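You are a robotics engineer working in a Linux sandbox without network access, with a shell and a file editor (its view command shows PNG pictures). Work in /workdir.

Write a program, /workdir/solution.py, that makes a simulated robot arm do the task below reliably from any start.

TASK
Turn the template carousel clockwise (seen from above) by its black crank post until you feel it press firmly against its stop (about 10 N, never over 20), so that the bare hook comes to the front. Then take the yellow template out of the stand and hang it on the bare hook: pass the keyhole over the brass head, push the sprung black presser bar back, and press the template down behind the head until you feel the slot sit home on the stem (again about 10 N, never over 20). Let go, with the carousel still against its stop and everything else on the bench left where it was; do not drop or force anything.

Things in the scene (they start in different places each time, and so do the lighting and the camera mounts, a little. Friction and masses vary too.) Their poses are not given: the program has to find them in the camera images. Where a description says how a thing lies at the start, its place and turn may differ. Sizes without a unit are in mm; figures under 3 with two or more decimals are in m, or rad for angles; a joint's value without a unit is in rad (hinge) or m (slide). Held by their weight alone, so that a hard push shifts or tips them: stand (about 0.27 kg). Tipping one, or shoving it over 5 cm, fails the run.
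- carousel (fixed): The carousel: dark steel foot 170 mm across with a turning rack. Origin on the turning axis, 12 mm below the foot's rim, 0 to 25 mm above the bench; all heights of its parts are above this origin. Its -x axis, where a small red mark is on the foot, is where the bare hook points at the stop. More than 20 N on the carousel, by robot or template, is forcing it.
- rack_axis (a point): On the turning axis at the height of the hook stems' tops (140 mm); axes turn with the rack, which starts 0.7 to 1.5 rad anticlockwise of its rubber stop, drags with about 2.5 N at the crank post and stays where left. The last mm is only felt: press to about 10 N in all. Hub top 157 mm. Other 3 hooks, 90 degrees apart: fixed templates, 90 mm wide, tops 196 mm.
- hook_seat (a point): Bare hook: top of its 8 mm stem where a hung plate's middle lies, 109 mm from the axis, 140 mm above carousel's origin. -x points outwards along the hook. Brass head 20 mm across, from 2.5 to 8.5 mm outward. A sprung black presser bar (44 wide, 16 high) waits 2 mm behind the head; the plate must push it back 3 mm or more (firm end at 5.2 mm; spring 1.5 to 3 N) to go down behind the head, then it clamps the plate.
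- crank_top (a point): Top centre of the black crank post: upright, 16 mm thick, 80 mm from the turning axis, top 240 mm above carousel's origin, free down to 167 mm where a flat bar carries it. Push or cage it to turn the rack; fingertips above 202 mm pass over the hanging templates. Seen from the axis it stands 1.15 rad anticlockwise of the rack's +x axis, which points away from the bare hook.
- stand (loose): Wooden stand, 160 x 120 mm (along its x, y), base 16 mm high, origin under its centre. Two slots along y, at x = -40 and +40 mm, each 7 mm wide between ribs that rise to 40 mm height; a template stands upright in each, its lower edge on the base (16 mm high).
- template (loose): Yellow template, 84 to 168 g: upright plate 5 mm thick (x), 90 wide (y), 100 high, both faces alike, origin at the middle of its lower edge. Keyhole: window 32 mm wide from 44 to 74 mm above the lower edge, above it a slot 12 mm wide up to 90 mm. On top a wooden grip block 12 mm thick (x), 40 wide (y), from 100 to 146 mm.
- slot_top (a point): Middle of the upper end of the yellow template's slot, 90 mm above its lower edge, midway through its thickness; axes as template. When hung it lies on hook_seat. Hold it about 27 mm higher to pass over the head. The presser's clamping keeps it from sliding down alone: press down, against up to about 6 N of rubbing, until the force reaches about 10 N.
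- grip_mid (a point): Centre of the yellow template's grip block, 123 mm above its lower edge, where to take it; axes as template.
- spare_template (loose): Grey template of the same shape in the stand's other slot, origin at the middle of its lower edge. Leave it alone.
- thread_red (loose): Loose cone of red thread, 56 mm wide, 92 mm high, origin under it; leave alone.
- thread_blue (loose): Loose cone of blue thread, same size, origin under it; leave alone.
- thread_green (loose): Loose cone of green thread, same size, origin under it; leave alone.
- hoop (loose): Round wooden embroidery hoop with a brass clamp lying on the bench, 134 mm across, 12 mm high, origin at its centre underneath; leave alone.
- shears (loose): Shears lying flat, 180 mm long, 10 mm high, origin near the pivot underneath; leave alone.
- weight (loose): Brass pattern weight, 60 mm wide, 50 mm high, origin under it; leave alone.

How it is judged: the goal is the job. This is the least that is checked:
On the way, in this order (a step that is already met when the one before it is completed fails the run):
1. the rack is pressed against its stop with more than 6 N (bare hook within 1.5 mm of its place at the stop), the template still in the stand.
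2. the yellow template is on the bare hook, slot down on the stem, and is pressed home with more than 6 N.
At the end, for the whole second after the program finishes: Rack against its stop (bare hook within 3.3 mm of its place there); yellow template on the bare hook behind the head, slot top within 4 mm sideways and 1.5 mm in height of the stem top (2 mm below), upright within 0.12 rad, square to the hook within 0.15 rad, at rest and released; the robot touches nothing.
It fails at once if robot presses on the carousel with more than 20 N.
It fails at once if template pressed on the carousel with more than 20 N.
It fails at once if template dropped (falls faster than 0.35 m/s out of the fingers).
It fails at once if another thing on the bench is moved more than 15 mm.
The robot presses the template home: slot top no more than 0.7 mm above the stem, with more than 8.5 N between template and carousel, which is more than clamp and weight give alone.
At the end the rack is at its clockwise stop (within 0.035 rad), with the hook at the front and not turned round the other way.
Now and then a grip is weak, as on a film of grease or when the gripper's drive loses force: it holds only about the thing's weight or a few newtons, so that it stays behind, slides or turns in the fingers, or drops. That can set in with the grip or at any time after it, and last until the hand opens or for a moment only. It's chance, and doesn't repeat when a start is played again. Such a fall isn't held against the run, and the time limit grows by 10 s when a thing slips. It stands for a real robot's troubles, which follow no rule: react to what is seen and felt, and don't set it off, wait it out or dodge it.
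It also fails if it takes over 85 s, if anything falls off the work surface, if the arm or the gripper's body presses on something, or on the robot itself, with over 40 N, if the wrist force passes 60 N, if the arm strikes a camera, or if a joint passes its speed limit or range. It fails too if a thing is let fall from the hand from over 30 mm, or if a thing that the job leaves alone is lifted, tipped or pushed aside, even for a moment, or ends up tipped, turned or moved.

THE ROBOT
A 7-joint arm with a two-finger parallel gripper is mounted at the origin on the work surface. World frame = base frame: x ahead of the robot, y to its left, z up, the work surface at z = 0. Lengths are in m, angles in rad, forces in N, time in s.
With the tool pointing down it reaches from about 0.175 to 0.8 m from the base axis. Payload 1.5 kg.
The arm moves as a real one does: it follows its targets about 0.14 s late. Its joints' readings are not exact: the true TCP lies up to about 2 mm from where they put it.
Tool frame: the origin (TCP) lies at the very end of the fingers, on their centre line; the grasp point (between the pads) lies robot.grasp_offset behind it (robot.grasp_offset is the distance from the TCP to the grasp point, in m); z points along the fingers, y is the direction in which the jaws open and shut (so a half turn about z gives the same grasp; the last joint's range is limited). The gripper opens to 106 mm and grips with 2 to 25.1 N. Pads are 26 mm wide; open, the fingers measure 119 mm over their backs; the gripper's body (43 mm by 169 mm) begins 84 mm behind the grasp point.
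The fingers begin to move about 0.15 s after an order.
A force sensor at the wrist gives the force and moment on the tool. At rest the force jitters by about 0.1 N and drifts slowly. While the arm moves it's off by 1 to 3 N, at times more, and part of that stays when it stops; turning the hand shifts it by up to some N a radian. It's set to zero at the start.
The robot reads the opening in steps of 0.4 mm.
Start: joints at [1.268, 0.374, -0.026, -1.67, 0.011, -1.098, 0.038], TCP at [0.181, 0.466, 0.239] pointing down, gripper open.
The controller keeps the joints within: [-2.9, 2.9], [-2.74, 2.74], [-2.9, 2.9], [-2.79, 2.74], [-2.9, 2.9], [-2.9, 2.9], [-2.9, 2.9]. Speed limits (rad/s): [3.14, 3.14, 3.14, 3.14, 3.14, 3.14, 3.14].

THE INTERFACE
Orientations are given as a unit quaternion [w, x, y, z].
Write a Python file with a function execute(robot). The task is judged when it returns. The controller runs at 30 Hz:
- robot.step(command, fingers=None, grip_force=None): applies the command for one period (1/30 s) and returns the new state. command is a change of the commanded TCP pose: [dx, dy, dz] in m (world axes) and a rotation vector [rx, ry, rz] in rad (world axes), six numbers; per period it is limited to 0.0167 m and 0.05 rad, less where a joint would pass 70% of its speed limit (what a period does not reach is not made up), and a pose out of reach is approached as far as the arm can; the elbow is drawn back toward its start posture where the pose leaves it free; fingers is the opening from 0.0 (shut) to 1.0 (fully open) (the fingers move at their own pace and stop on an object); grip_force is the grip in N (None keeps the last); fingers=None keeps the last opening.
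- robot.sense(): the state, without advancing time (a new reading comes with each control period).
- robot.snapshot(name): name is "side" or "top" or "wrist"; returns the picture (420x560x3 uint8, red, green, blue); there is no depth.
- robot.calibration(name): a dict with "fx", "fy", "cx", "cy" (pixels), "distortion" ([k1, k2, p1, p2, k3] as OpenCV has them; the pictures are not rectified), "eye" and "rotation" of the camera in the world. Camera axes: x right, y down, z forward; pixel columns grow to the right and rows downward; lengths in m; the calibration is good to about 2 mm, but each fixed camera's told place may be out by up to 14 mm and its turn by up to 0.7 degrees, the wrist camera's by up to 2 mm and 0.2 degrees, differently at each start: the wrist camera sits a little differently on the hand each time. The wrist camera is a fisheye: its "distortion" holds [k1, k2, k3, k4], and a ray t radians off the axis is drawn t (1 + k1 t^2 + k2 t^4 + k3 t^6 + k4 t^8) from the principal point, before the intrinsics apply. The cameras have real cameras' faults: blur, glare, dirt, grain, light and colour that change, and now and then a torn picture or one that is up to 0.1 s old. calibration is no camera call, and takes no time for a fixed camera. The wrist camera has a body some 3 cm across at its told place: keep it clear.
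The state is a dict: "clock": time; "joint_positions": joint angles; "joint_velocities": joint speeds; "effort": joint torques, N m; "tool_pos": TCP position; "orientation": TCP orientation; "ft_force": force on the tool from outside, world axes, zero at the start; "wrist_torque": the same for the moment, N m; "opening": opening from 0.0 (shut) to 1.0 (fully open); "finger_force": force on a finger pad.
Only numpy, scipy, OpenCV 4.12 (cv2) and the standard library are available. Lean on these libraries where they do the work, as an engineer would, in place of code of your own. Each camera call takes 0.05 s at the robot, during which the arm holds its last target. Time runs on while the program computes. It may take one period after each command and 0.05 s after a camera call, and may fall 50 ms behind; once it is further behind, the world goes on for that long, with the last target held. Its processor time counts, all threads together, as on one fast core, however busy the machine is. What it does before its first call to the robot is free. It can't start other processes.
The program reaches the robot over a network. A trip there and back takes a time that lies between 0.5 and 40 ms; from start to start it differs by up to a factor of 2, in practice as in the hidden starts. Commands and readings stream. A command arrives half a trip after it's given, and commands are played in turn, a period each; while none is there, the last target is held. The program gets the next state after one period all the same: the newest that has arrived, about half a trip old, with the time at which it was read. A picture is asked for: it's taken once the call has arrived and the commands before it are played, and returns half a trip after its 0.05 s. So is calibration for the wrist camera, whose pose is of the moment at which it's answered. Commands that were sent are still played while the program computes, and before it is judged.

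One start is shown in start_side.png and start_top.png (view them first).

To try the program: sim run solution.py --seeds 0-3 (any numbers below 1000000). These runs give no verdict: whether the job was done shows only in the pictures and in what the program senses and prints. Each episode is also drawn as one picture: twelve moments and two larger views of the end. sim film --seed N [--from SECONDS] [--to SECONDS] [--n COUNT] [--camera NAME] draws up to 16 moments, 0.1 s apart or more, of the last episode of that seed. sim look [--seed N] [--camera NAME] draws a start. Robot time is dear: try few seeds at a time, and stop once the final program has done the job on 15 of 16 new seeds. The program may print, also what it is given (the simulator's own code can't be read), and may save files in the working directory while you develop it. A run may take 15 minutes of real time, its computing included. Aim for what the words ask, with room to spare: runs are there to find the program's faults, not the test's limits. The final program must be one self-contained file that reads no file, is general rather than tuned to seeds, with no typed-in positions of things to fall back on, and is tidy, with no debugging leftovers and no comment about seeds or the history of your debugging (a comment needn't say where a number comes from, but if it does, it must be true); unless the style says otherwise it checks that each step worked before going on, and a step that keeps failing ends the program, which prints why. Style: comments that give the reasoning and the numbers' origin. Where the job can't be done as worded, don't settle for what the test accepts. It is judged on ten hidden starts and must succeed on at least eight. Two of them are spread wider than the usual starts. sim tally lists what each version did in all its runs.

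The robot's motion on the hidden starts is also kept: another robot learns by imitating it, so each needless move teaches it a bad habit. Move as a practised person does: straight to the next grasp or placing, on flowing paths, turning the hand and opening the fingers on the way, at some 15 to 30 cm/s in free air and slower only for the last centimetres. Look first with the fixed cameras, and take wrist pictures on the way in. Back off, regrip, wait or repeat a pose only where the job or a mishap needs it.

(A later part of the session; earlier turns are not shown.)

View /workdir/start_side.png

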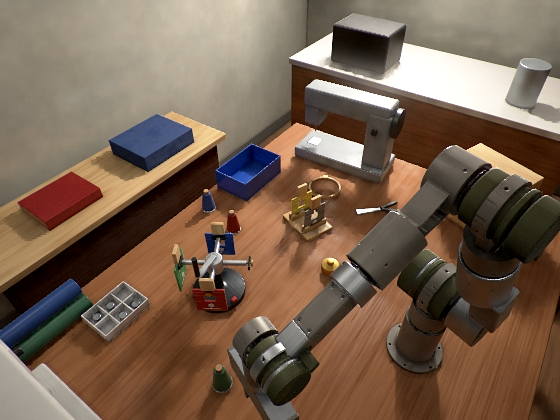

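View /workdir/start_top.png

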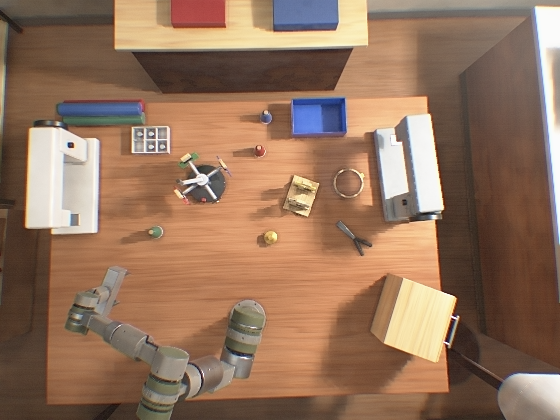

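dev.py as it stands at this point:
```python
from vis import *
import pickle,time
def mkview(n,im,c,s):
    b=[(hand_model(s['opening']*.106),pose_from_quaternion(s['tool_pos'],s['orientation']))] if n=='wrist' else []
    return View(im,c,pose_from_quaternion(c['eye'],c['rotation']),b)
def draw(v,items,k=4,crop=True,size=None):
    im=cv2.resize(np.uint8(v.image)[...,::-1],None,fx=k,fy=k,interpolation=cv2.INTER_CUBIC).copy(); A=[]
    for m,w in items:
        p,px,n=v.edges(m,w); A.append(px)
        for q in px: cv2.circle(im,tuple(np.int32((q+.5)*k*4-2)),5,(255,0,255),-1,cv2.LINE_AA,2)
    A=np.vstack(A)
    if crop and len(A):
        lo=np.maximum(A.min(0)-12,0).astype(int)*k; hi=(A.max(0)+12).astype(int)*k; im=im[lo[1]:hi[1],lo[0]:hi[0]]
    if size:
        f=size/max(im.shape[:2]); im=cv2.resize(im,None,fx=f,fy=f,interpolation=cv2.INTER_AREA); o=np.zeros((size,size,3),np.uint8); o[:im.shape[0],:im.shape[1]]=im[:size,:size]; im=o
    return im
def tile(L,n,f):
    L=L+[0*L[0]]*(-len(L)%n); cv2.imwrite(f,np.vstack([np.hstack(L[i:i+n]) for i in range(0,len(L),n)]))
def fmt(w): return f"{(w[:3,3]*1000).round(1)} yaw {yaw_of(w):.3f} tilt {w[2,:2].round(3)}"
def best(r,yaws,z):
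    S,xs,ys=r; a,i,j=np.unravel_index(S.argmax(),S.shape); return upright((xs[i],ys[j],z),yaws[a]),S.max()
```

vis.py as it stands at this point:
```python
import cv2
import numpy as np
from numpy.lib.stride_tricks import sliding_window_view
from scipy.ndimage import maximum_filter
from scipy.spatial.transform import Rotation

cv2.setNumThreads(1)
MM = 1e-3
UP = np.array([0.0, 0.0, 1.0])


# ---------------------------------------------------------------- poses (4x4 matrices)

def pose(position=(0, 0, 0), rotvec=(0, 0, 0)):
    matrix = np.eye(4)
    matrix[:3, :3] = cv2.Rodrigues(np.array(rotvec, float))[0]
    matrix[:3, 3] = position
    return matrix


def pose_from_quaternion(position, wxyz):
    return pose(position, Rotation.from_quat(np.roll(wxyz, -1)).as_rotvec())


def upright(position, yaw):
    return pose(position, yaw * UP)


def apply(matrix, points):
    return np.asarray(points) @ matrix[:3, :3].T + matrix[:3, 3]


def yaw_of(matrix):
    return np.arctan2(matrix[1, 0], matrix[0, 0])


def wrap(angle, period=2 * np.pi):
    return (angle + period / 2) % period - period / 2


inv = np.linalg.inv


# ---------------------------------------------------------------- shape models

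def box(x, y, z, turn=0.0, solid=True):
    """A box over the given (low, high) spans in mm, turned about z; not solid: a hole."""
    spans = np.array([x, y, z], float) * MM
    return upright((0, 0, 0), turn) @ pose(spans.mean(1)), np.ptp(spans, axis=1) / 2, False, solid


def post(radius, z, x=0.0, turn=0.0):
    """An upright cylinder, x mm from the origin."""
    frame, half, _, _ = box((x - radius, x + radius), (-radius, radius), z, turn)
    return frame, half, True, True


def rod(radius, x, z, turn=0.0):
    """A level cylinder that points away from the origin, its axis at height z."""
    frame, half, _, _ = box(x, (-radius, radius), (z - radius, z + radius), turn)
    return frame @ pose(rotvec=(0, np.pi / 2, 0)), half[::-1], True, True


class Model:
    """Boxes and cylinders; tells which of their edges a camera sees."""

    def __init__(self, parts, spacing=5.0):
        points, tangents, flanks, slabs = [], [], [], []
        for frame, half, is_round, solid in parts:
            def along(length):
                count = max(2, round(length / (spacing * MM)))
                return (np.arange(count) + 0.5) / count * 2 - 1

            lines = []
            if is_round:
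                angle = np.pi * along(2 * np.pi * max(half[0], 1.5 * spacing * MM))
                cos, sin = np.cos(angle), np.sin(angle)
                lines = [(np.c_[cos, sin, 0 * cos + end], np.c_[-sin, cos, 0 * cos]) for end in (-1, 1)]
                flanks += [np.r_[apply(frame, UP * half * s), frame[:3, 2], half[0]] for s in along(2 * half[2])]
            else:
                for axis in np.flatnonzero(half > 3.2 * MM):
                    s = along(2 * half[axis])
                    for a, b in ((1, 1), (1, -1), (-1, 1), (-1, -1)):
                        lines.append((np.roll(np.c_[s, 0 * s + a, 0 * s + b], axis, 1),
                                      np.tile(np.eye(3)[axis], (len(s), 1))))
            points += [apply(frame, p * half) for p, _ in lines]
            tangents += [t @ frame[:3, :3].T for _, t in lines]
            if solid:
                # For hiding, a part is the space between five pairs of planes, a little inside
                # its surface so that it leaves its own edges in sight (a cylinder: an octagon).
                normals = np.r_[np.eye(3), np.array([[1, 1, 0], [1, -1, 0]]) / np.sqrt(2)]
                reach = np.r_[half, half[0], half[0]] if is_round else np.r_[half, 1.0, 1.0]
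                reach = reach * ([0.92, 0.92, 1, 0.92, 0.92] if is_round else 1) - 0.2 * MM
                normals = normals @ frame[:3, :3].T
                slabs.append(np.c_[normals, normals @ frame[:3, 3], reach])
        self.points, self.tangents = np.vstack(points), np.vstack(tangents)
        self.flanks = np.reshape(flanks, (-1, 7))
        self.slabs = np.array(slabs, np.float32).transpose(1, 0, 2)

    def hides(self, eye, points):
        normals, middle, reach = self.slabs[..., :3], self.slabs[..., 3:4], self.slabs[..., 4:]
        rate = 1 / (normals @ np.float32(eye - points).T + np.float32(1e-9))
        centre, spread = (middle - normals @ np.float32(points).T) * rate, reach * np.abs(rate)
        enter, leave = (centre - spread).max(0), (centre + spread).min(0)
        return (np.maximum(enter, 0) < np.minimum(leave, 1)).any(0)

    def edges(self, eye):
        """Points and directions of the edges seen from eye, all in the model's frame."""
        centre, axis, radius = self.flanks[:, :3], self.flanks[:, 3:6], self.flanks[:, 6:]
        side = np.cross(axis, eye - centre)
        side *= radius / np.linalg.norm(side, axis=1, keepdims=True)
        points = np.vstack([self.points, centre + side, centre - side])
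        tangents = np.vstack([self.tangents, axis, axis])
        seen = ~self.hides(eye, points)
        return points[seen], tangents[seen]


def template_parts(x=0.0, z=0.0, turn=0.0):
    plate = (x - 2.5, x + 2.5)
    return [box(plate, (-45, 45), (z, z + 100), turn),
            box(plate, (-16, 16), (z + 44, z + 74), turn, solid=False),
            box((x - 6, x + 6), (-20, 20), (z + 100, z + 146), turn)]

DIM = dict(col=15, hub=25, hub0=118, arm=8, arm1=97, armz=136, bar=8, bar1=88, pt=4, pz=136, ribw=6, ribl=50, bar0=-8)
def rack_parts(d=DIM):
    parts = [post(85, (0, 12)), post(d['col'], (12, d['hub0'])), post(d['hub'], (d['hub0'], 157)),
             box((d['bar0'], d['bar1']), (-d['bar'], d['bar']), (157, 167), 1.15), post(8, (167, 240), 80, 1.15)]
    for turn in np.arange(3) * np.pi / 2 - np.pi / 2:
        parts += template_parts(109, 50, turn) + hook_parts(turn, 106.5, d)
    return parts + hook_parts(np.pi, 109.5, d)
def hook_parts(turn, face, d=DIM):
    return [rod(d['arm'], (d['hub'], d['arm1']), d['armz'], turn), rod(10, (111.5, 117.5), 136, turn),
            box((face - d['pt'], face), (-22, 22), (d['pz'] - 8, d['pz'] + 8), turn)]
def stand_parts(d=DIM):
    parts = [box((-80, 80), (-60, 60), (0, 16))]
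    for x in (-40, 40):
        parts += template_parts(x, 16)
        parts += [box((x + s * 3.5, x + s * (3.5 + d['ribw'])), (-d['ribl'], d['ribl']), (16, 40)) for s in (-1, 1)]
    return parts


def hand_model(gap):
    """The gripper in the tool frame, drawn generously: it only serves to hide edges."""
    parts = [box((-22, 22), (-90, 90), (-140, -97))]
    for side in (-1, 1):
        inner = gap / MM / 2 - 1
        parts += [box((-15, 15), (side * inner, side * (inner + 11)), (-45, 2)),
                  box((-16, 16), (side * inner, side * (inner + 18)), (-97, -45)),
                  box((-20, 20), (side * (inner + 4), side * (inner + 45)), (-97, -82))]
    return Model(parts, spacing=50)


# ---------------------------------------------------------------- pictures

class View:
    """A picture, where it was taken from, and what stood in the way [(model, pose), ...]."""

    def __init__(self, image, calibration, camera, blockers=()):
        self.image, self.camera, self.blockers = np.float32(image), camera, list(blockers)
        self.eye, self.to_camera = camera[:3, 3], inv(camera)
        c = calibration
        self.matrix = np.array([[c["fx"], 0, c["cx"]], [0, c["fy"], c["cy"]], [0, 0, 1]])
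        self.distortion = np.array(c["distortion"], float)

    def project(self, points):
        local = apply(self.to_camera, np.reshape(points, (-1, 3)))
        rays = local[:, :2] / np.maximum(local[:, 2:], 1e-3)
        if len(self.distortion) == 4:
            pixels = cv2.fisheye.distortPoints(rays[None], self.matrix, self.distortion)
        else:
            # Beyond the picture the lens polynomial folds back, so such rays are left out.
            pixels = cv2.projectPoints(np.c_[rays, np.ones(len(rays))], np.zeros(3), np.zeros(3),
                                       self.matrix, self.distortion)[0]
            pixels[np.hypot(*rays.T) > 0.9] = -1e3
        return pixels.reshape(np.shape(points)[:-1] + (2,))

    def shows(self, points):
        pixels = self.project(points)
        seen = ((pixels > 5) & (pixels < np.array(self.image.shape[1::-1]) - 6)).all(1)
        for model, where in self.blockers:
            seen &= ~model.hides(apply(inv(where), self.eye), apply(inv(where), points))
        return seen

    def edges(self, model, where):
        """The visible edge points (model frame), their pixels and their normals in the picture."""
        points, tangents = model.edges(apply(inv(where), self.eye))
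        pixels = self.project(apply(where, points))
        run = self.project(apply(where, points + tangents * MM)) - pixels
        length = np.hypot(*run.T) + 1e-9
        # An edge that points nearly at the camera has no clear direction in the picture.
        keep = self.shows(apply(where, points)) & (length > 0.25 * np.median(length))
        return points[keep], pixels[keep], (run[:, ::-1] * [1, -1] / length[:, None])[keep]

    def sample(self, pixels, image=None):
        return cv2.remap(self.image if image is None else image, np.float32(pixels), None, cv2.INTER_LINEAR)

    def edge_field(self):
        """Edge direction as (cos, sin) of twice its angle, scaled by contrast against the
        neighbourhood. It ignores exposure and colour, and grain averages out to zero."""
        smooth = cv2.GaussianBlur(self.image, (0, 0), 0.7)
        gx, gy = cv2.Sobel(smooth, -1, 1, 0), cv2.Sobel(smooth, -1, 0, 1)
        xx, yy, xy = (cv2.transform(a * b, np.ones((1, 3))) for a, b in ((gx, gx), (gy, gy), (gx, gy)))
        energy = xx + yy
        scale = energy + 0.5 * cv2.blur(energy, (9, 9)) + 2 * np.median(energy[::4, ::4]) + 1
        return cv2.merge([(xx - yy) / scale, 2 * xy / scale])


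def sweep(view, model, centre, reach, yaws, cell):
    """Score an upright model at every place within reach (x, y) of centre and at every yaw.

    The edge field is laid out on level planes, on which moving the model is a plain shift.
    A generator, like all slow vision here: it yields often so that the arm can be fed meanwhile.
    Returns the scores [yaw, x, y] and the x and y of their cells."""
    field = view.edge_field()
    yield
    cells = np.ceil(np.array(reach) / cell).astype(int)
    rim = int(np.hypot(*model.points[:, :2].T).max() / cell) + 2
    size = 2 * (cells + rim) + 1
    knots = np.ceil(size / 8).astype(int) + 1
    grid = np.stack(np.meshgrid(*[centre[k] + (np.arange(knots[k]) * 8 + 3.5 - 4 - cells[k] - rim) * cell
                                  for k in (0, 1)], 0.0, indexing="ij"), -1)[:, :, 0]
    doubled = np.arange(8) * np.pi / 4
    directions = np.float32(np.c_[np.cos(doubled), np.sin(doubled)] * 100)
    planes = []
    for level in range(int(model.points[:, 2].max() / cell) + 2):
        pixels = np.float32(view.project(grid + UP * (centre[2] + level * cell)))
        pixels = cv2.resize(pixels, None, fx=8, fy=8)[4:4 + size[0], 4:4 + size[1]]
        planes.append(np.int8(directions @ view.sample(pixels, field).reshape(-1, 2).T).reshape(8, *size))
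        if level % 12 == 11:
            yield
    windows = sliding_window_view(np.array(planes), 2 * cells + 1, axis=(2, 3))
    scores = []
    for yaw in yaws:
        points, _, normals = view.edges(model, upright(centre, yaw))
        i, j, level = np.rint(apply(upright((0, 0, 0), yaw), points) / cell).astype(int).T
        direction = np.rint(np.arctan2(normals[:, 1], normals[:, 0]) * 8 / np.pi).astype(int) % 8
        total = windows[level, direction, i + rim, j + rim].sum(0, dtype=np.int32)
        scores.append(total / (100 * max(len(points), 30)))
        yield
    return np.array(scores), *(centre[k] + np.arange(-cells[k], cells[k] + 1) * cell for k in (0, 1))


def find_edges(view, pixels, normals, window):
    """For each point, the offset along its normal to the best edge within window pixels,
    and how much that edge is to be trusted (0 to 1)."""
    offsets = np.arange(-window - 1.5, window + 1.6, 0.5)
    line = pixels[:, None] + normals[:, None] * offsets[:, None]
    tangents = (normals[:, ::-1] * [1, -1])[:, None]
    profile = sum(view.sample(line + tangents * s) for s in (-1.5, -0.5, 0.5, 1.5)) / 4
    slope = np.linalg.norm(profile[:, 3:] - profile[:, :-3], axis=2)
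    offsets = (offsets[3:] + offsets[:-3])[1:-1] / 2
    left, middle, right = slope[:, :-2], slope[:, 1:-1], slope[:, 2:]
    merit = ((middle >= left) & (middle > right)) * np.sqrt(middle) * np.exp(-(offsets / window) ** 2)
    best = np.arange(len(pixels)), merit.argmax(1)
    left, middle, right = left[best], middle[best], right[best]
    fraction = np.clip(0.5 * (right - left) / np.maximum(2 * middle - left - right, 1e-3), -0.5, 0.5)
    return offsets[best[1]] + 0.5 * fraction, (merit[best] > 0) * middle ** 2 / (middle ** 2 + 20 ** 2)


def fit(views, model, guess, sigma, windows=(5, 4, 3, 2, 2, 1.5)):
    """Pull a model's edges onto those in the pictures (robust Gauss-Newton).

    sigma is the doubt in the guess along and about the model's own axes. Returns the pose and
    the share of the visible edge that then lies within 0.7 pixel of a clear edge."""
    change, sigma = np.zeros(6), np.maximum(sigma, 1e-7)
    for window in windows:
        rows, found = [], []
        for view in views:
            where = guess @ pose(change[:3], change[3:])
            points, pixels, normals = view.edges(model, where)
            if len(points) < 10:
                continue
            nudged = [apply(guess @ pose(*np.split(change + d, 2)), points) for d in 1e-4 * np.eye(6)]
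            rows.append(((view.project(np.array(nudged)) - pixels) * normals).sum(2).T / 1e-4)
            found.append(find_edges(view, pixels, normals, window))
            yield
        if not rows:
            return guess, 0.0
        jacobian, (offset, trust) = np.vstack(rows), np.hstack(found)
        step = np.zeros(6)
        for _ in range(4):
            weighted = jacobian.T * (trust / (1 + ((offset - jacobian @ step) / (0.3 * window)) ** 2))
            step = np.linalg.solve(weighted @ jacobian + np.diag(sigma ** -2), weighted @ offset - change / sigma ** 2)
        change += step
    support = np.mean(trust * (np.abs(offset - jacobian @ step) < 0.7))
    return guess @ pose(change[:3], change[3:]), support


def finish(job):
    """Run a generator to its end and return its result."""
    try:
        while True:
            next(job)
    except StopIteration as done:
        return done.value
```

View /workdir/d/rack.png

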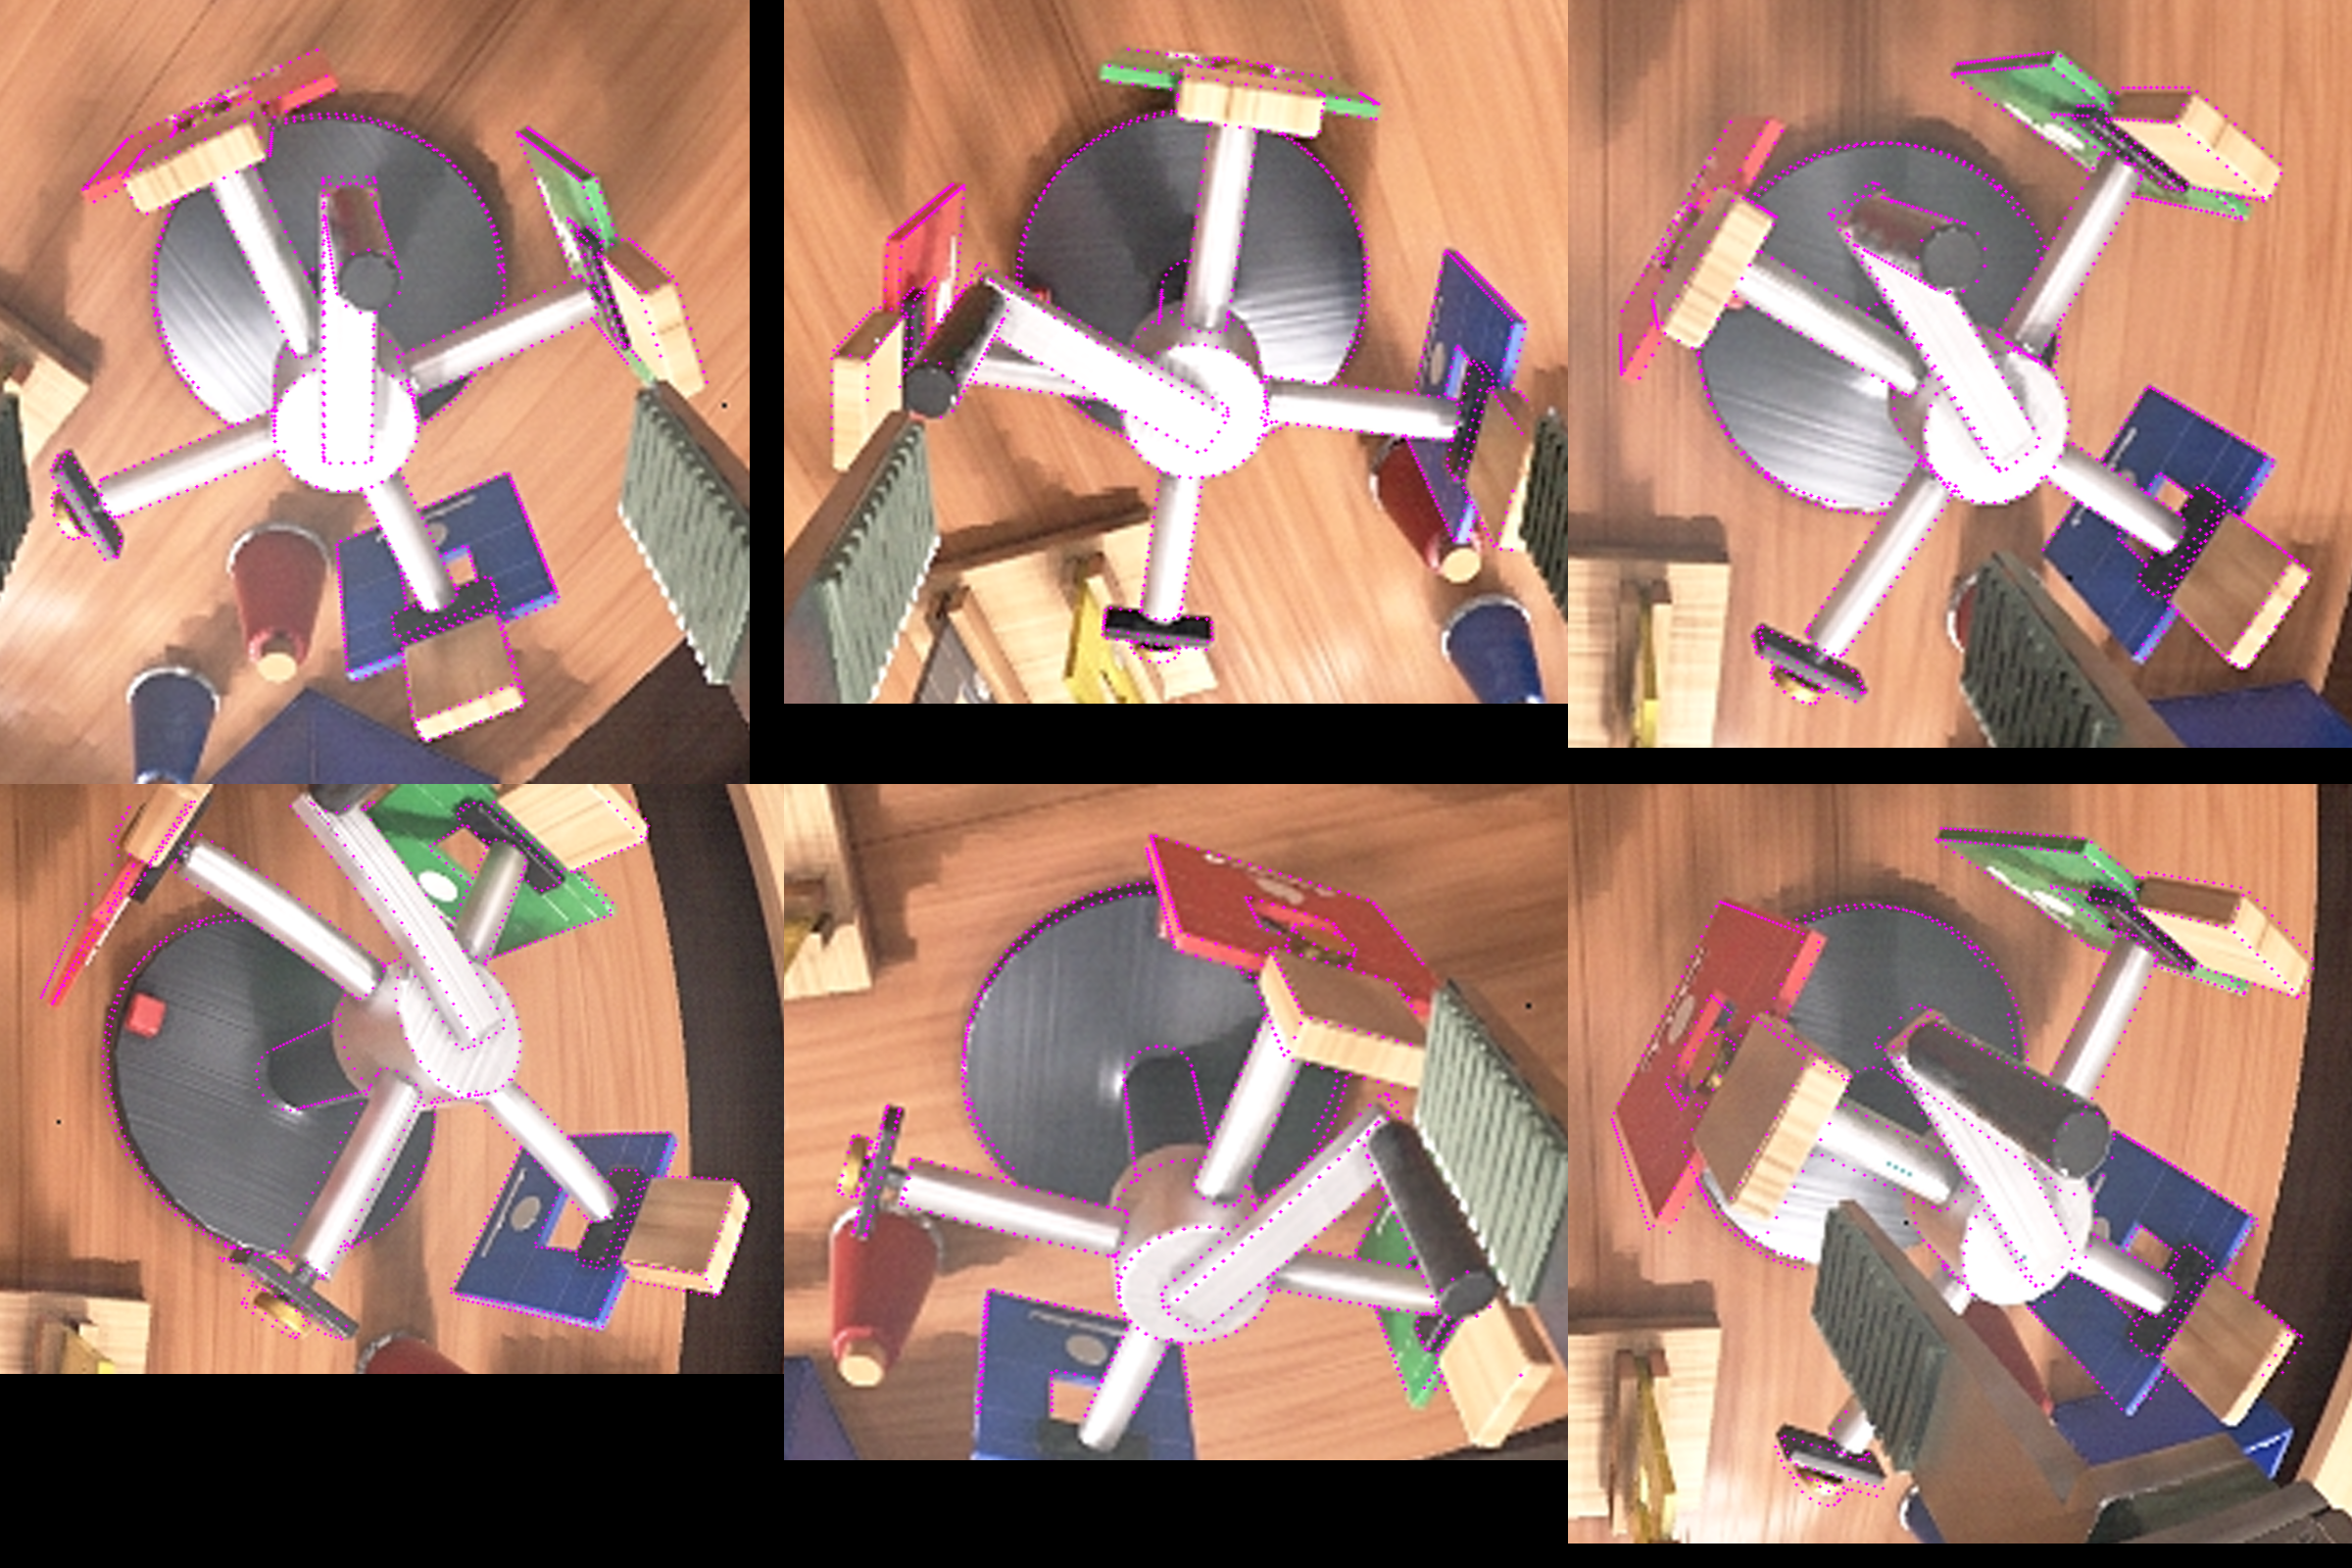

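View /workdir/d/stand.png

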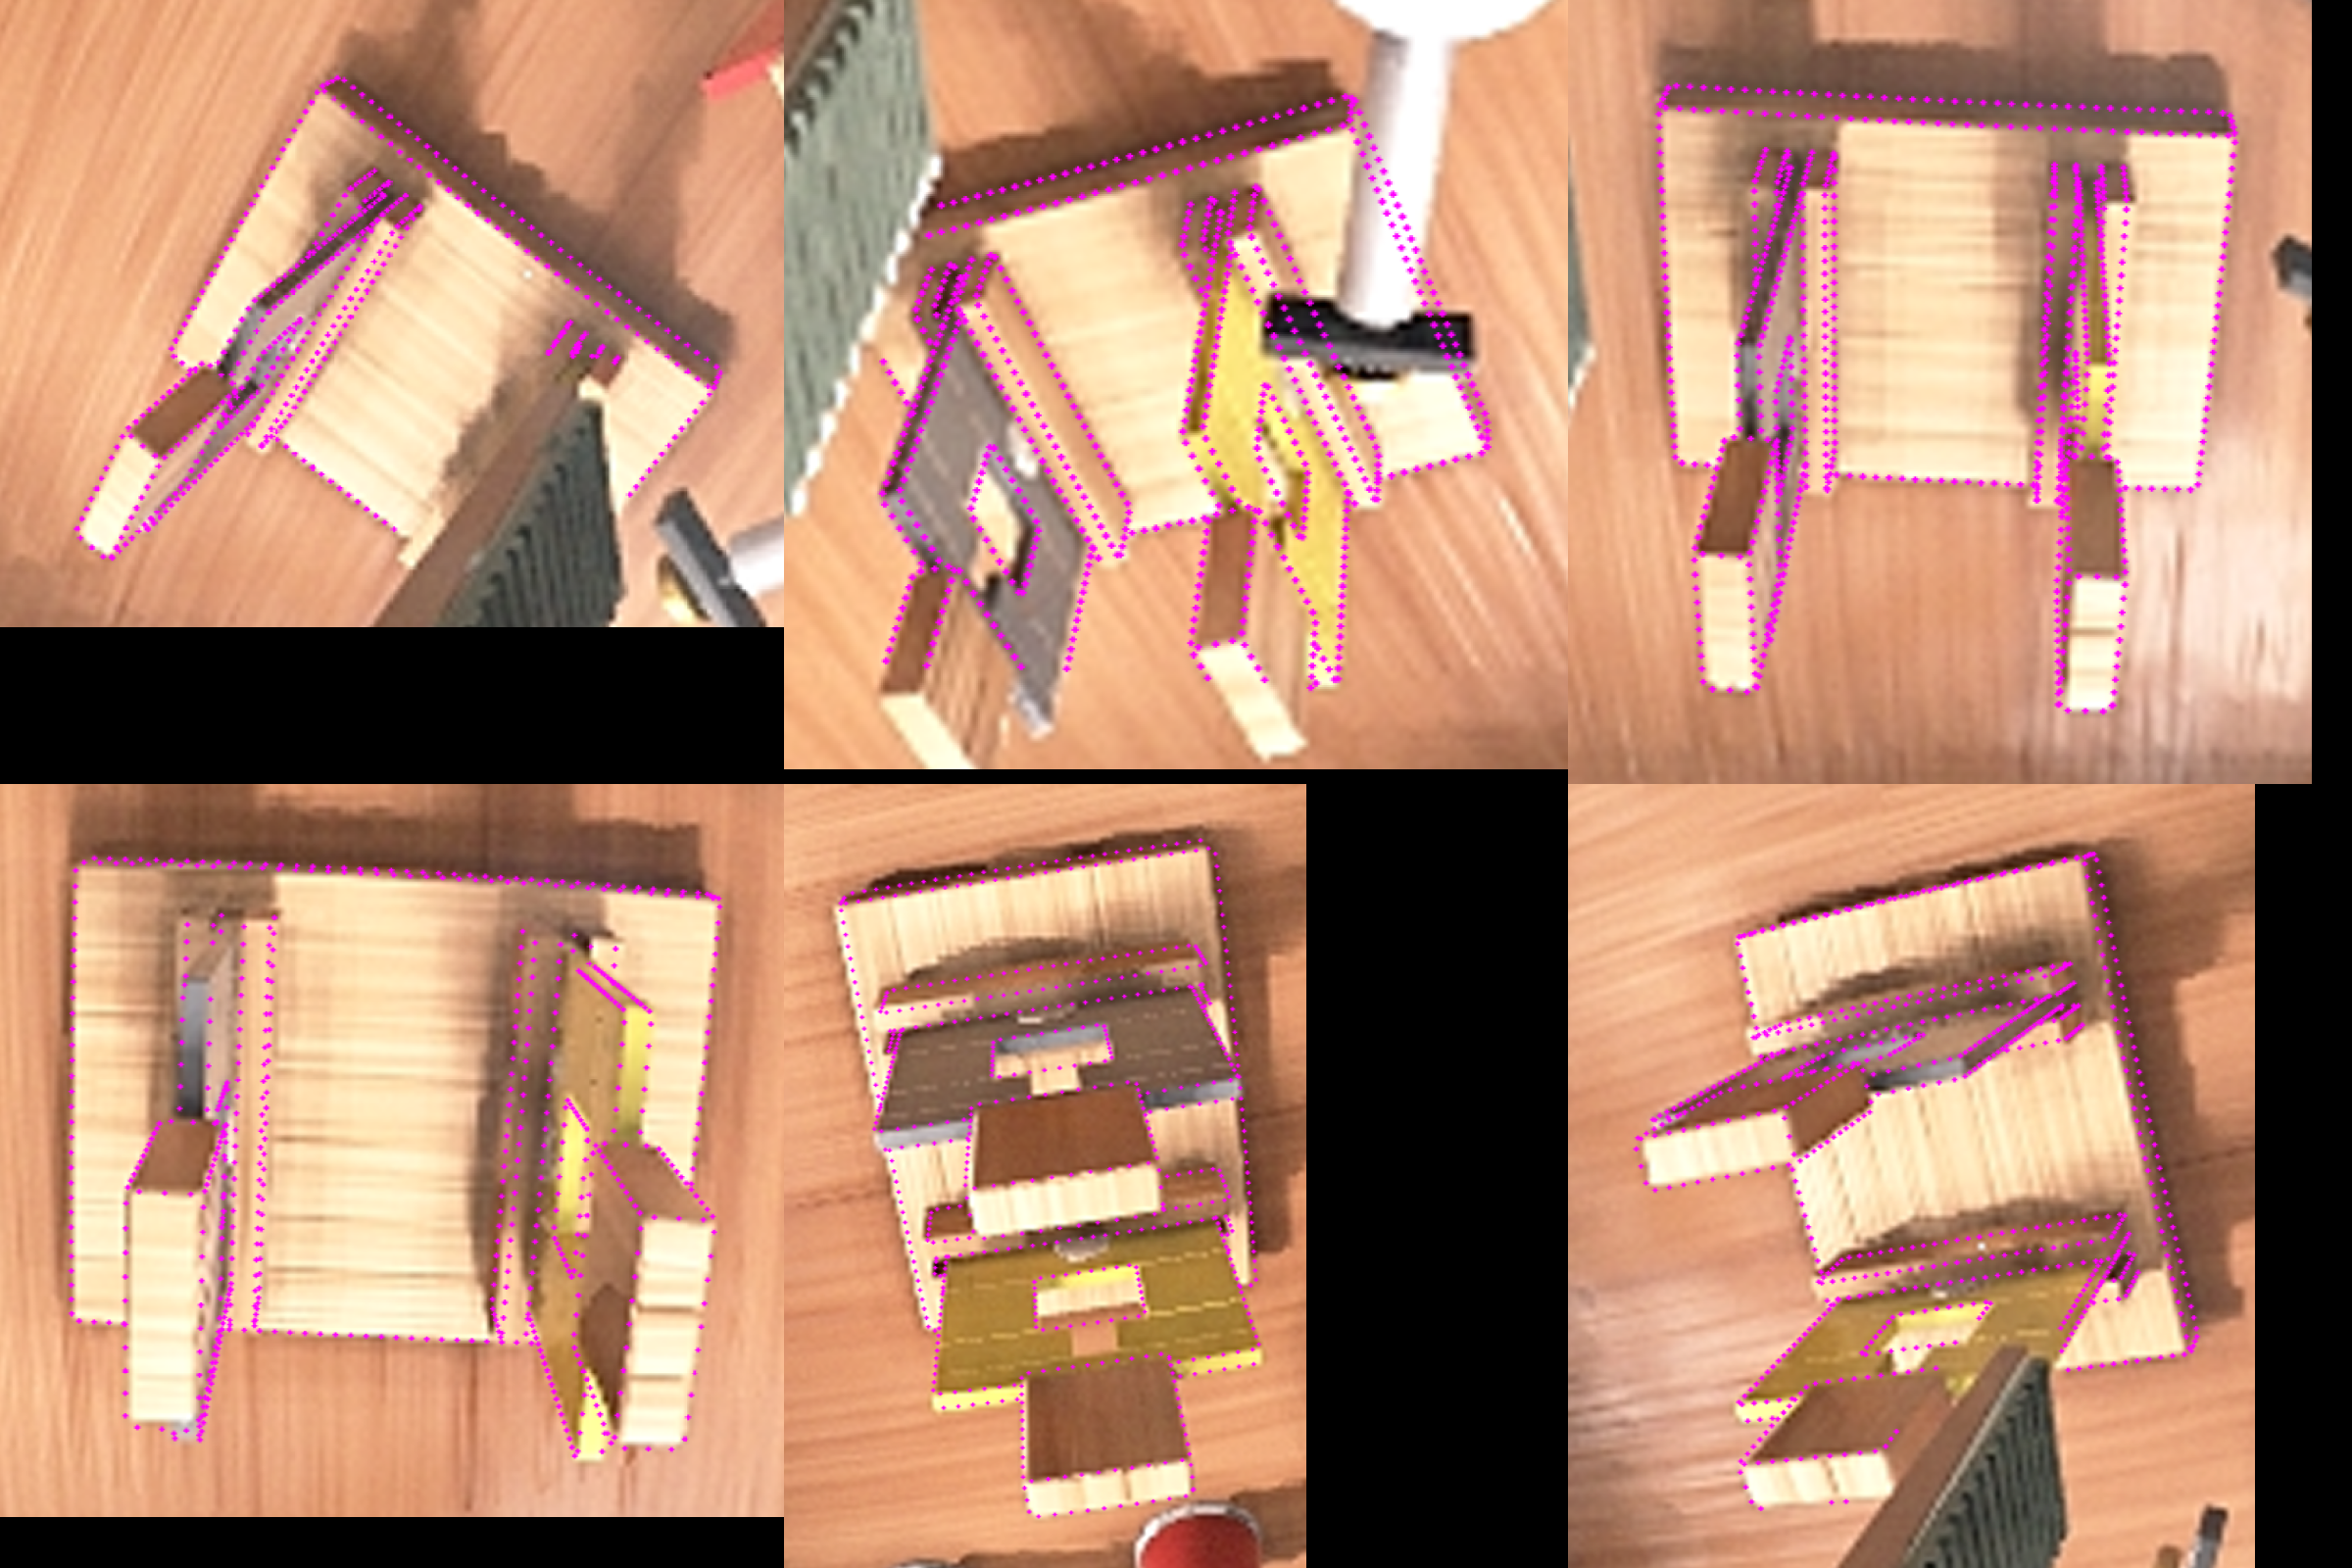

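```bash
cd /workdir; sed -i 's/box((-22, 22), (-90, 90), (-140, -97))/box((-22, 22), (-90, 90), (-140, -102))/' vis.py
cat > t2.py <<'E'
from dev import *
log,pics=pickle.load(open('d/p1.pkl','rb'))
V=[mkview(*p) for p in pics][5:]
d=dict(DIM)
def strength(v,M,w):
    p,px,n=v.edges(M,w); 
    g=np.linalg.norm(v.sample((px+.6*n)[None])-v.sample((px-.6*n)[None]),axis=2)[0]
    return np.sqrt(g).sum()-4*len(g)
for f,w0,keys in ((rack_parts,upright((.6565,-.0085,.0005),1.062),['col','hub','hub0','arm','arm1','armz','bar','bar1','bar0','pt','pz']),(stand_parts,upright((.5065,-.173,-.001),-.05),['ribw','ribl'])):
  for it in range(2):
    W=[finish(fit([v],Model(f(d),3),w0,np.array([.02,.02,.01,0,0,.2]),(3,2,2,1.5,1.5))) for v in V]
    for w,q in W: print(fmt(w),round(q,2))
    for k in keys:
        vals=d[k]+np.arange(-3,3.1,.5)*(2 if k in('hub0','ribl','bar0') else 1); sc=[]
        for x in vals:
            M=Model(f({**d,k:x}),2); sc.append(sum(strength(v,M,w) for v,(w,q) in zip(V,W)))
        d[k]=vals[np.argmax(sc)]; print(k,d[k],(np.array(sc)-max(sc)).round())
print(d)
E
cat > t3.py <<'E'
from dev import *
log,pics=pickle.load(open('d/p1.pkl','rb'))
MS=[Model(rack_parts(),10),Model(stand_parts(),10)]
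for s in range(40):
  out=''
  for M,z,yaws in zip(MS,(.012,0),(np.arange(0,6.28,.1),np.arange(-1.57,1.57,.1))):
    for k,n in enumerate(('top','side')):
        v=mkview(n,cv2.imread(f'looks/{n}_{s}.png')[...,::-1],pics[k][2],None)
        S,xs,ys=r=finish(sweep(v,M,np.array([.55,0,z]),(.3,.55),yaws,.007)); w,sc=best(r,yaws,z)
        far=np.hypot(xs[:,None]-w[0,3],ys[None]-w[1,3])>.06; oth=np.abs(wrap(yaws-yaw_of(w),6.283 if z else 3.1416))>.4
        out+=f"| {w[0,3]:.2f} {w[1,3]:5.2f} {yaw_of(w):5.2f} {sc:.2f}/{S[:,far].max():.2f}/{S[oth].max():.2f} "
  print(s,out,flush=True)
E
export OMP_NUM_THREADS=1; python3 t2.py > o2 & python3 t3.py; wait; cat o2
```

```text
0 | 0.66 -0.01  1.00 0.24/0.15/0.22 | 0.63  0.01  1.00 0.24/0.11/0.22 | 0.52 -0.18 -0.07 0.39/0.30/0.30 | 0.49 -0.15 -0.07 0.31/0.21/0.21 
1 | 0.62  0.18  1.20 0.29/0.19/0.24 | 0.59  0.20 -1.88 0.18/0.10/0.18 | 0.45 -0.17  0.13 0.31/0.30/0.29 | 0.44 -0.17  0.23 0.34/0.20/0.20 
2 | 0.61  0.03  0.90 0.29/0.13/0.24 | 0.59  0.04  0.90 0.24/0.10/0.20 | 0.82  0.42 -1.57 0.32/0.31/0.31 | 0.62  0.10  0.73 0.23/0.20/0.20 
3 | 0.67  0.11  1.20 0.28/0.15/0.23 | 0.63  0.18  1.20 0.20/0.10/0.19 | 0.84  0.37 -1.57 0.34/0.33/0.33 | 0.45 -0.19  0.43 0.34/0.18/0.17 
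4 | 0.63  0.14  0.90 0.32/0.23/0.27 | 0.62  0.20  1.00 0.21/0.08/0.17 | 0.45 -0.33  0.03 0.34/0.34/0.34 | 0.47 -0.28  0.23 0.27/0.19/0.19 
5 | 0.66  0.17  0.60 0.29/0.15/0.23 | 0.61  0.20  0.60 0.20/0.10/0.20 | 0.82  0.42 -1.57 0.28/0.28/0.28 | 0.45 -0.20 -0.17 0.27/0.16/0.16 
6 | 0.63  0.10  1.40 0.29/0.17/0.24 | 0.61  0.14  1.40 0.24/0.10/0.19 | 0.45 -0.19  0.13 0.43/0.28/0.28 | 0.45 -0.15  0.23 0.25/0.22/0.22 
7 | 0.65  0.15  0.80 0.27/0.15/0.24 | 0.63  0.18  0.80 0.25/0.09/0.16 | 0.54 -0.36  0.43 0.32/0.30/0.30 | 0.56 -0.36  0.63 0.33/0.21/0.18 
8 | 0.61  0.16  1.20 0.27/0.17/0.25 | 0.56  0.18  1.30 0.24/0.10/0.18 | 0.42 -0.23 -0.37 0.41/0.29/0.29 | 0.40 -0.23 -0.27 0.24/0.20/0.20 
9 | 0.64  0.09  1.50 0.23/0.11/0.19 | 0.61  0.10  1.40 0.22/0.09/0.17 | 0.80  0.41 -1.57 0.22/0.19/0.19 | 0.42 -0.12  0.03 0.30/0.20/0.19 
10 | 0.66  0.11  0.90 0.31/0.14/0.28 | 0.59  0.13  0.90 0.27/0.09/0.19 | 0.49 -0.26 -0.07 0.42/0.26/0.26 | 0.45 -0.24  0.03 0.26/0.22/0.22 
11 | 0.60  0.10  0.50 0.27/0.17/0.24 | 0.60  0.12  0.60 0.28/0.11/0.23 | 0.42 -0.43  0.53 0.29/0.26/0.26 | 0.45 -0.44  0.53 0.33/0.19/0.16 
12 | 0.61  0.19  0.80 0.28/0.14/0.23 | 0.58  0.18  0.80 0.27/0.10/0.21 | 0.42 -0.19  0.63 0.33/0.26/0.26 | 0.40 -0.22  0.63 0.24/0.23/0.19 
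13 | 0.60  0.18  0.60 0.31/0.11/0.24 | 0.57  0.19  0.60 0.29/0.10/0.22 | 0.47 -0.24  0.43 0.29/0.26/0.26 | 0.43 -0.22  0.53 0.28/0.18/0.17 
14 | 0.63  0.08  1.40 0.30/0.16/0.24 | 0.57  0.11  1.40 0.21/0.10/0.17 | 0.51 -0.28  0.23 0.35/0.30/0.30 | 0.47 -0.25  0.33 0.30/0.19/0.17 
15 | 0.72  0.10  0.90 0.30/0.17/0.25 | 0.68  0.13  0.90 0.24/0.10/0.20 | 0.53 -0.36  0.03 0.33/0.29/0.29 | 0.49 -0.32  0.13 0.28/0.19/0.19 
16 | 0.66  0.06  1.10 0.32/0.15/0.26 | 0.66  0.10  1.20 0.23/0.11/0.19 | 0.47 -0.20  0.03 0.29/0.29/0.29 | 0.49 -0.17  0.23 0.32/0.20/0.22 
17 | 0.66  0.05  0.80 0.31/0.15/0.26 | 0.63  0.08  0.80 0.29/0.10/0.19 | 0.39 -0.35 -0.27 0.39/0.30/0.30 | 0.38 -0.33 -0.27 0.21/0.21/0.21 
18 | 0.65  0.13  1.20 0.29/0.16/0.25 | 0.58  0.16  1.30 0.18/0.10/0.18 | 0.51 -0.23  0.13 0.27/0.23/0.23 | 0.47 -0.20  0.23 0.28/0.20/0.18 
19 | 0.62  0.19  0.70 0.31/0.17/0.26 | 0.61  0.20  0.70 0.29/0.10/0.22 | 0.44 -0.17 -0.07 0.40/0.33/0.33 | 0.44 -0.15 -0.07 0.31/0.22/0.22 
20 | 0.63  0.13  1.00 0.27/0.16/0.23 | 0.60  0.12  1.10 0.24/0.11/0.21 | 0.83  0.43 -1.57 0.33/0.31/0.31 | 0.39 -0.38  0.43 0.25/0.18/0.23 
21 | 0.63  0.15  1.00 0.31/0.15/0.27 | 0.61  0.16  1.00 0.20/0.10/0.18 | 0.42 -0.24  0.63 0.34/0.32/0.32 | 0.41 -0.22  0.73 0.25/0.19/0.17 
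22 | 0.65  0.08  1.20 0.27/0.19/0.24 | 0.61  0.11  1.10 0.22/0.12/0.20 | 0.48 -0.22 -0.07 0.41/0.29/0.25 | 0.46 -0.19 -0.07 0.26/0.22/0.22 
23 | 0.66  0.13  1.00 0.28/0.15/0.26 | 0.64  0.13  1.00 0.26/0.12/0.19 | 0.54 -0.24  0.43 0.31/0.31/0.31 | 0.55 -0.27  0.53 0.38/0.24/0.17 
24 | 0.65  0.10  1.20 0.26/0.17/0.25 | 0.63  0.12  1.30 0.28/0.09/0.20 | 0.85 -0.21 -1.47 0.32/0.31/0.31 | 0.46 -0.41 -0.57 0.25/0.21/0.21 
25 | 0.62  0.04  0.70 0.29/0.12/0.22 | 0.56  0.06  0.60 0.27/0.09/0.22 | 0.48 -0.14 -0.27 0.34/0.28/0.28 | 0.44 -0.14 -0.37 0.28/0.24/0.24 
26 | 0.60  0.08  1.10 0.35/0.17/0.28 | 0.54  0.11  1.10 0.21/0.11/0.17 | 0.45 -0.29 -0.07 0.38/0.27/0.27 | 0.42 -0.27  0.03 0.30/0.22/0.22 
27 | 0.66  0.13  1.30 0.28/0.16/0.24 | 0.61  0.15  1.30 0.24/0.10/0.20 | 0.84  0.44 -1.57 0.31/0.30/0.28 | 0.54 -0.29  0.53 0.32/0.20/0.17 
28 | 0.64  0.15  0.40 0.27/0.24/0.24 | 0.66  0.17  0.40 0.24/0.09/0.21 | 0.49 -0.33  0.23 0.36/0.34/0.34 | 0.52 -0.31  0.23 0.26/0.18/0.18 
29 | 0.59  0.10  0.70 0.29/0.16/0.25 | 0.58  0.13  0.70 0.29/0.09/0.25 | 0.37 -0.32 -0.47 0.42/0.31/0.31 | 0.35 -0.29 -0.47 0.26/0.21/0.21 
30 | 0.54  0.22  1.40 0.29/0.14/0.25 | 0.51  0.22  1.40 0.23/0.11/0.19 | 0.48 -0.39  0.13 0.29/0.27/0.23 | 0.47 -0.39  0.23 0.27/0.19/0.22 
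31 | 0.64  0.06  1.20 0.23/0.18/0.20 | 0.63  0.08  1.20 0.26/0.10/0.22 | 0.38 -0.20  0.63 0.32/0.26/0.26 | 0.38 -0.20  0.73 0.25/0.19/0.21 
32 | 0.66  0.11  1.20 0.29/0.14/0.25 | 0.63  0.12  1.20 0.25/0.10/0.19 | 0.52 -0.23  0.43 0.38/0.30/0.30 | 0.49 -0.21  0.43 0.41/0.24/0.20 
33 | 0.73  0.16  1.00 0.26/0.14/0.23 | 0.72  0.15  1.00 0.26/0.09/0.19 | 0.63 -0.26 -0.07 0.35/0.28/0.28 | 0.63 -0.26  0.03 0.30/0.20/0.20 
34 | 0.60  0.17  1.10 0.29/0.20/0.26 | 0.59  0.20  1.20 0.24/0.12/0.19 | 0.49 -0.22 -0.27 0.34/0.29/0.28 | 0.52 -0.22 -0.17 0.25/0.21/0.21 
35 | 0.62  0.20  1.10 0.28/0.14/0.25 | 0.60  0.22  1.10 0.22/0.10/0.20 | 0.49 -0.39  0.23 0.32/0.30/0.30 | 0.47 -0.34  0.23 0.34/0.18/0.22 
36 | 0.71  0.21  1.20 0.26/0.16/0.23 | 0.68  0.20  1.20 0.25/0.11/0.17 | 0.61 -0.25 -0.37 0.38/0.26/0.23 | 0.61 -0.26 -0.37 0.31/0.19/0.17 
37 | 0.68  0.01  1.10 0.28/0.19/0.26 | 0.68  0.06  1.10 0.27/0.12/0.20 | 0.39 -0.29 -0.17 0.38/0.29/0.29 | 0.72  0.10  0.73 0.22/0.20/0.20 
38 | 0.66  0.06  1.50 0.30/0.15/0.25 | 0.63  0.08  1.60 0.23/0.09/0.19 | 0.43 -0.29 -0.47 0.38/0.29/0.29 | 0.43 -0.29 -0.37 0.35/0.17/0.17 
39 | 0.63  0.13  1.10 0.29/0.14/0.26 | 0.59  0.13  1.10 0.21/0.11/0.20 | 0.44 -0.26  0.63 0.31/0.29/0.29 | 0.42 -0.27  0.73 0.28/0.21/0.20 
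[657.   -8.4   0.7] yaw 1.062 tilt [ 0. -0.] 0.69
[656.7  -8.5   1.3] yaw 1.062 tilt [0. 0.] 0.63
[ 6.56e+02 -8.60e+00  5.00e-01] yaw 1.062 tilt [0. 0.] 0.68
[ 6.563e+02 -7.800e+00  4.000e-01] yaw 1.062 tilt [0. 0.] 0.65
[656.9  -7.9   2.1] yaw 1.059 tilt [0. 0.] 0.6
[ 6.565e+02 -8.300e+00 -2.000e-01] yaw 1.061 tilt [0. 0.] 0.67
[ 6.571e+02 -9.200e+00  5.000e-01] yaw 1.063 tilt [-0. -0.] 0.65
[656.3  -8.7   0.9] yaw 1.061 tilt [0. 0.] 0.61
col 16.5 [-301. -252. -217. -197. -139.  -95. -132. -143.  -73.    0.   -9.  -60.
 -135.]
hub 25.5 [-4382. -4046. -3340. -2572. -1588.  -966.  -239.     0.  -209. -1121.
 -1918. -2526. -3221.]
hub0 112.0 [   0.  -74. -131. -154. -208. -230. -273. -258. -280. -304. -314. -326.
 -351.]
arm 8.0 [ -8408.  -8364.  -7826.  -6413.  -3745.  -1101.      0.  -1174.  -4255.
  -7834. -10244. -11370. -12185.]
arm1 97.5 [-1889. -1880. -1419. -1127.  -857.  -371.  -134.     0.   -47.   -49.
  -509.  -868. -1196.]
armz 136.5 [-4582. -3738. -2819. -1919. -1098.  -425.   -19.     0.  -466. -1254.
 -2319. -3492. -4714.]
bar 8.5 [-3952. -3858. -3405. -2602. -1583.  -668.  -179.     0.  -433. -1121.
 -1926. -2605. -3291.]
bar1 85.0 [   0.  -34. -138. -241. -220. -259. -293. -292. -330. -324. -357. -389.
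 -357.]
bar0 -4.0 [-366. -420. -475. -408. -331. -312. -291. -236. -169. -123.    0.  -73.
  -69.]
pt 5.0 [-1926. -2286. -2488. -2659. -2694. -1848.  -963.  -329.     0.  -189.
  -749. -1090. -2356.]
pz 136.5 [-2346. -2027. -1740. -1245.  -717.  -335.   -68.     0.   -76.  -445.
  -906. -1504. -1893.]
[ 6.57e+02 -8.40e+00  6.00e-01] yaw 1.062 tilt [0. 0.] 0.71
[656.7  -8.4   1.2] yaw 1.062 tilt [0. 0.] 0.67
[ 6.558e+02 -8.500e+00  4.000e-01] yaw 1.063 tilt [0. 0.] 0.69
[ 6.563e+02 -7.800e+00  4.000e-01] yaw 1.062 tilt [0. 0.] 0.67
[656.9  -8.    1.9] yaw 1.059 tilt [0. 0.] 0.61
[ 6.567e+02 -8.200e+00 -4.000e-01] yaw 1.061 tilt [0. 0.] 0.69
[ 6.571e+02 -9.200e+00  2.000e-01] yaw 1.063 tilt [ 0. -0.] 0.68
[656.3  -8.7   0.8] yaw 1.061 tilt [0. 0.] 0.62
col 16.5 [-154. -106.  -70. -142. -157.  -66.    0.   -9. -113. -188. -174. -156.
 -159.]
hub 25.5 [-4286. -3756. -2965. -1964.  -976.  -429.     0.  -116.  -799. -1980.
 -2777. -3375. -4004.]
hub0 109.0 [-236. -137.  -44.    0.  -26. -146. -273. -368. -442. -465. -520. -550.
 -588.]
arm 8.0 [ -8374.  -8251.  -7667.  -6434.  -3780.  -1046.      0.  -1466.  -4840.
  -8617. -11081. -12152. -12991.]
arm1 97.5 [-1894. -1427. -1102.  -823.  -348.  -150.     0.  -164.  -302.  -798.
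 -1182. -1477. -1476.]
armz 136.5 [-4221. -3347. -2418. -1546.  -749.  -179.     0.  -315.  -998. -2007.
 -3174. -4422. -5435.]
bar 8.5 [-4259. -3782. -2980. -1901.  -856.  -228.     0.  -434. -1199. -2098.
 -2879. -3546. -4064.]
bar1 84.0 [-194. -194.  -85.  -29.    0.  -41.  -16. -126. -228. -327. -285. -341.
 -376.]
bar0 -4.0 [-324. -312. -236. -195. -168.  -70.    0.  -27.  -76. -126.  -78.  -54.
  -60.]
pt 5.0 [-2448. -2686. -2890. -2201. -1345.  -451.     0.   -10.  -646.  -886.
 -2161. -2816. -3141.]
pz 136.5 [-2125. -1824. -1359.  -848.  -420.  -132.     0.   -21.  -370.  -816.
 -1412. -1875. -2361.]
[ 508.  -175.2   -4.2] yaw -0.048 tilt [-0.  0.] 0.66
[ 505.9 -174.8   -3.6] yaw -0.051 tilt [ 0. -0.] 0.68
[ 506.4 -171.8   -0.7] yaw -0.048 tilt [-0. -0.] 0.6
[ 506.  -172.9   -2.7] yaw -0.051 tilt [ 0. -0.] 0.68
[ 507.1 -172.2   -1.3] yaw -0.052 tilt [ 0. -0.] 0.59
[ 506.7 -171.2   -0.9] yaw -0.056 tilt [-0. -0.] 0.55
[ 507.2 -173.6   -0.6] yaw -0.048 tilt [-0. -0.] 0.63
[ 506.3 -173.7   -1.1] yaw -0.047 tilt [0. 0.] 0.63
ribw 8.0 [-6221. -6077. -5873. -5697. -5621. -5690. -5360. -3784. -2200.  -638.
     0.  -206. -1324.]
ribl 50.0 [-3667. -3307. -2847. -2265. -1367.  -591.     0.  -206.  -784. -1632.
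 -1970. -2117. -2373.]
[ 507.6 -174.3   -3. ] yaw -0.045 tilt [-0. -0.] 0.75
[ 506.1 -174.3   -2.9] yaw -0.050 tilt [ 0. -0.] 0.76
[ 505.6 -172.7   -1.6] yaw -0.050 tilt [-0.  0.] 0.73
[ 506.  -172.6   -1.9] yaw -0.049 tilt [-0. -0.] 0.73
[ 507.  -172.3   -1.1] yaw -0.052 tilt [ 0. -0.] 0.65
[ 506.6 -171.3   -0.8] yaw -0.054 tilt [-0. -0.] 0.57
[ 507.1 -174.    -0.7] yaw -0.049 tilt [-0. -0.] 0.69
[ 506.2 -173.7   -1.1] yaw -0.048 tilt [-0.  0.] 0.7
ribw 8.0 [-5872. -6117. -5820. -4143. -2338.  -679.     0.  -268. -1426. -2882.
 -4221. -4935. -5209.]
ribl 50.0 [-3808. -3436. -2980. -2437. -1597.  -674.     0.  -155.  -881. -1770.
 -2105. -2217. -2457.]
{'col': np.float64(16.5), 'hub': np.float64(25.5), 'hub0': np.float64(109.0), 'arm': np.float64(8.0), 'arm1': np.float64(97.5), 'armz': np.float64(136.5), 'bar': np.float64(8.5), 'bar1': np.float64(84.0), 'pt': np.float64(5.0), 'pz': np.float64(136.5), 'ribw': np.float64(8.0), 'ribl': np.float64(50.0), 'bar0': np.float64(-4.0)}
```

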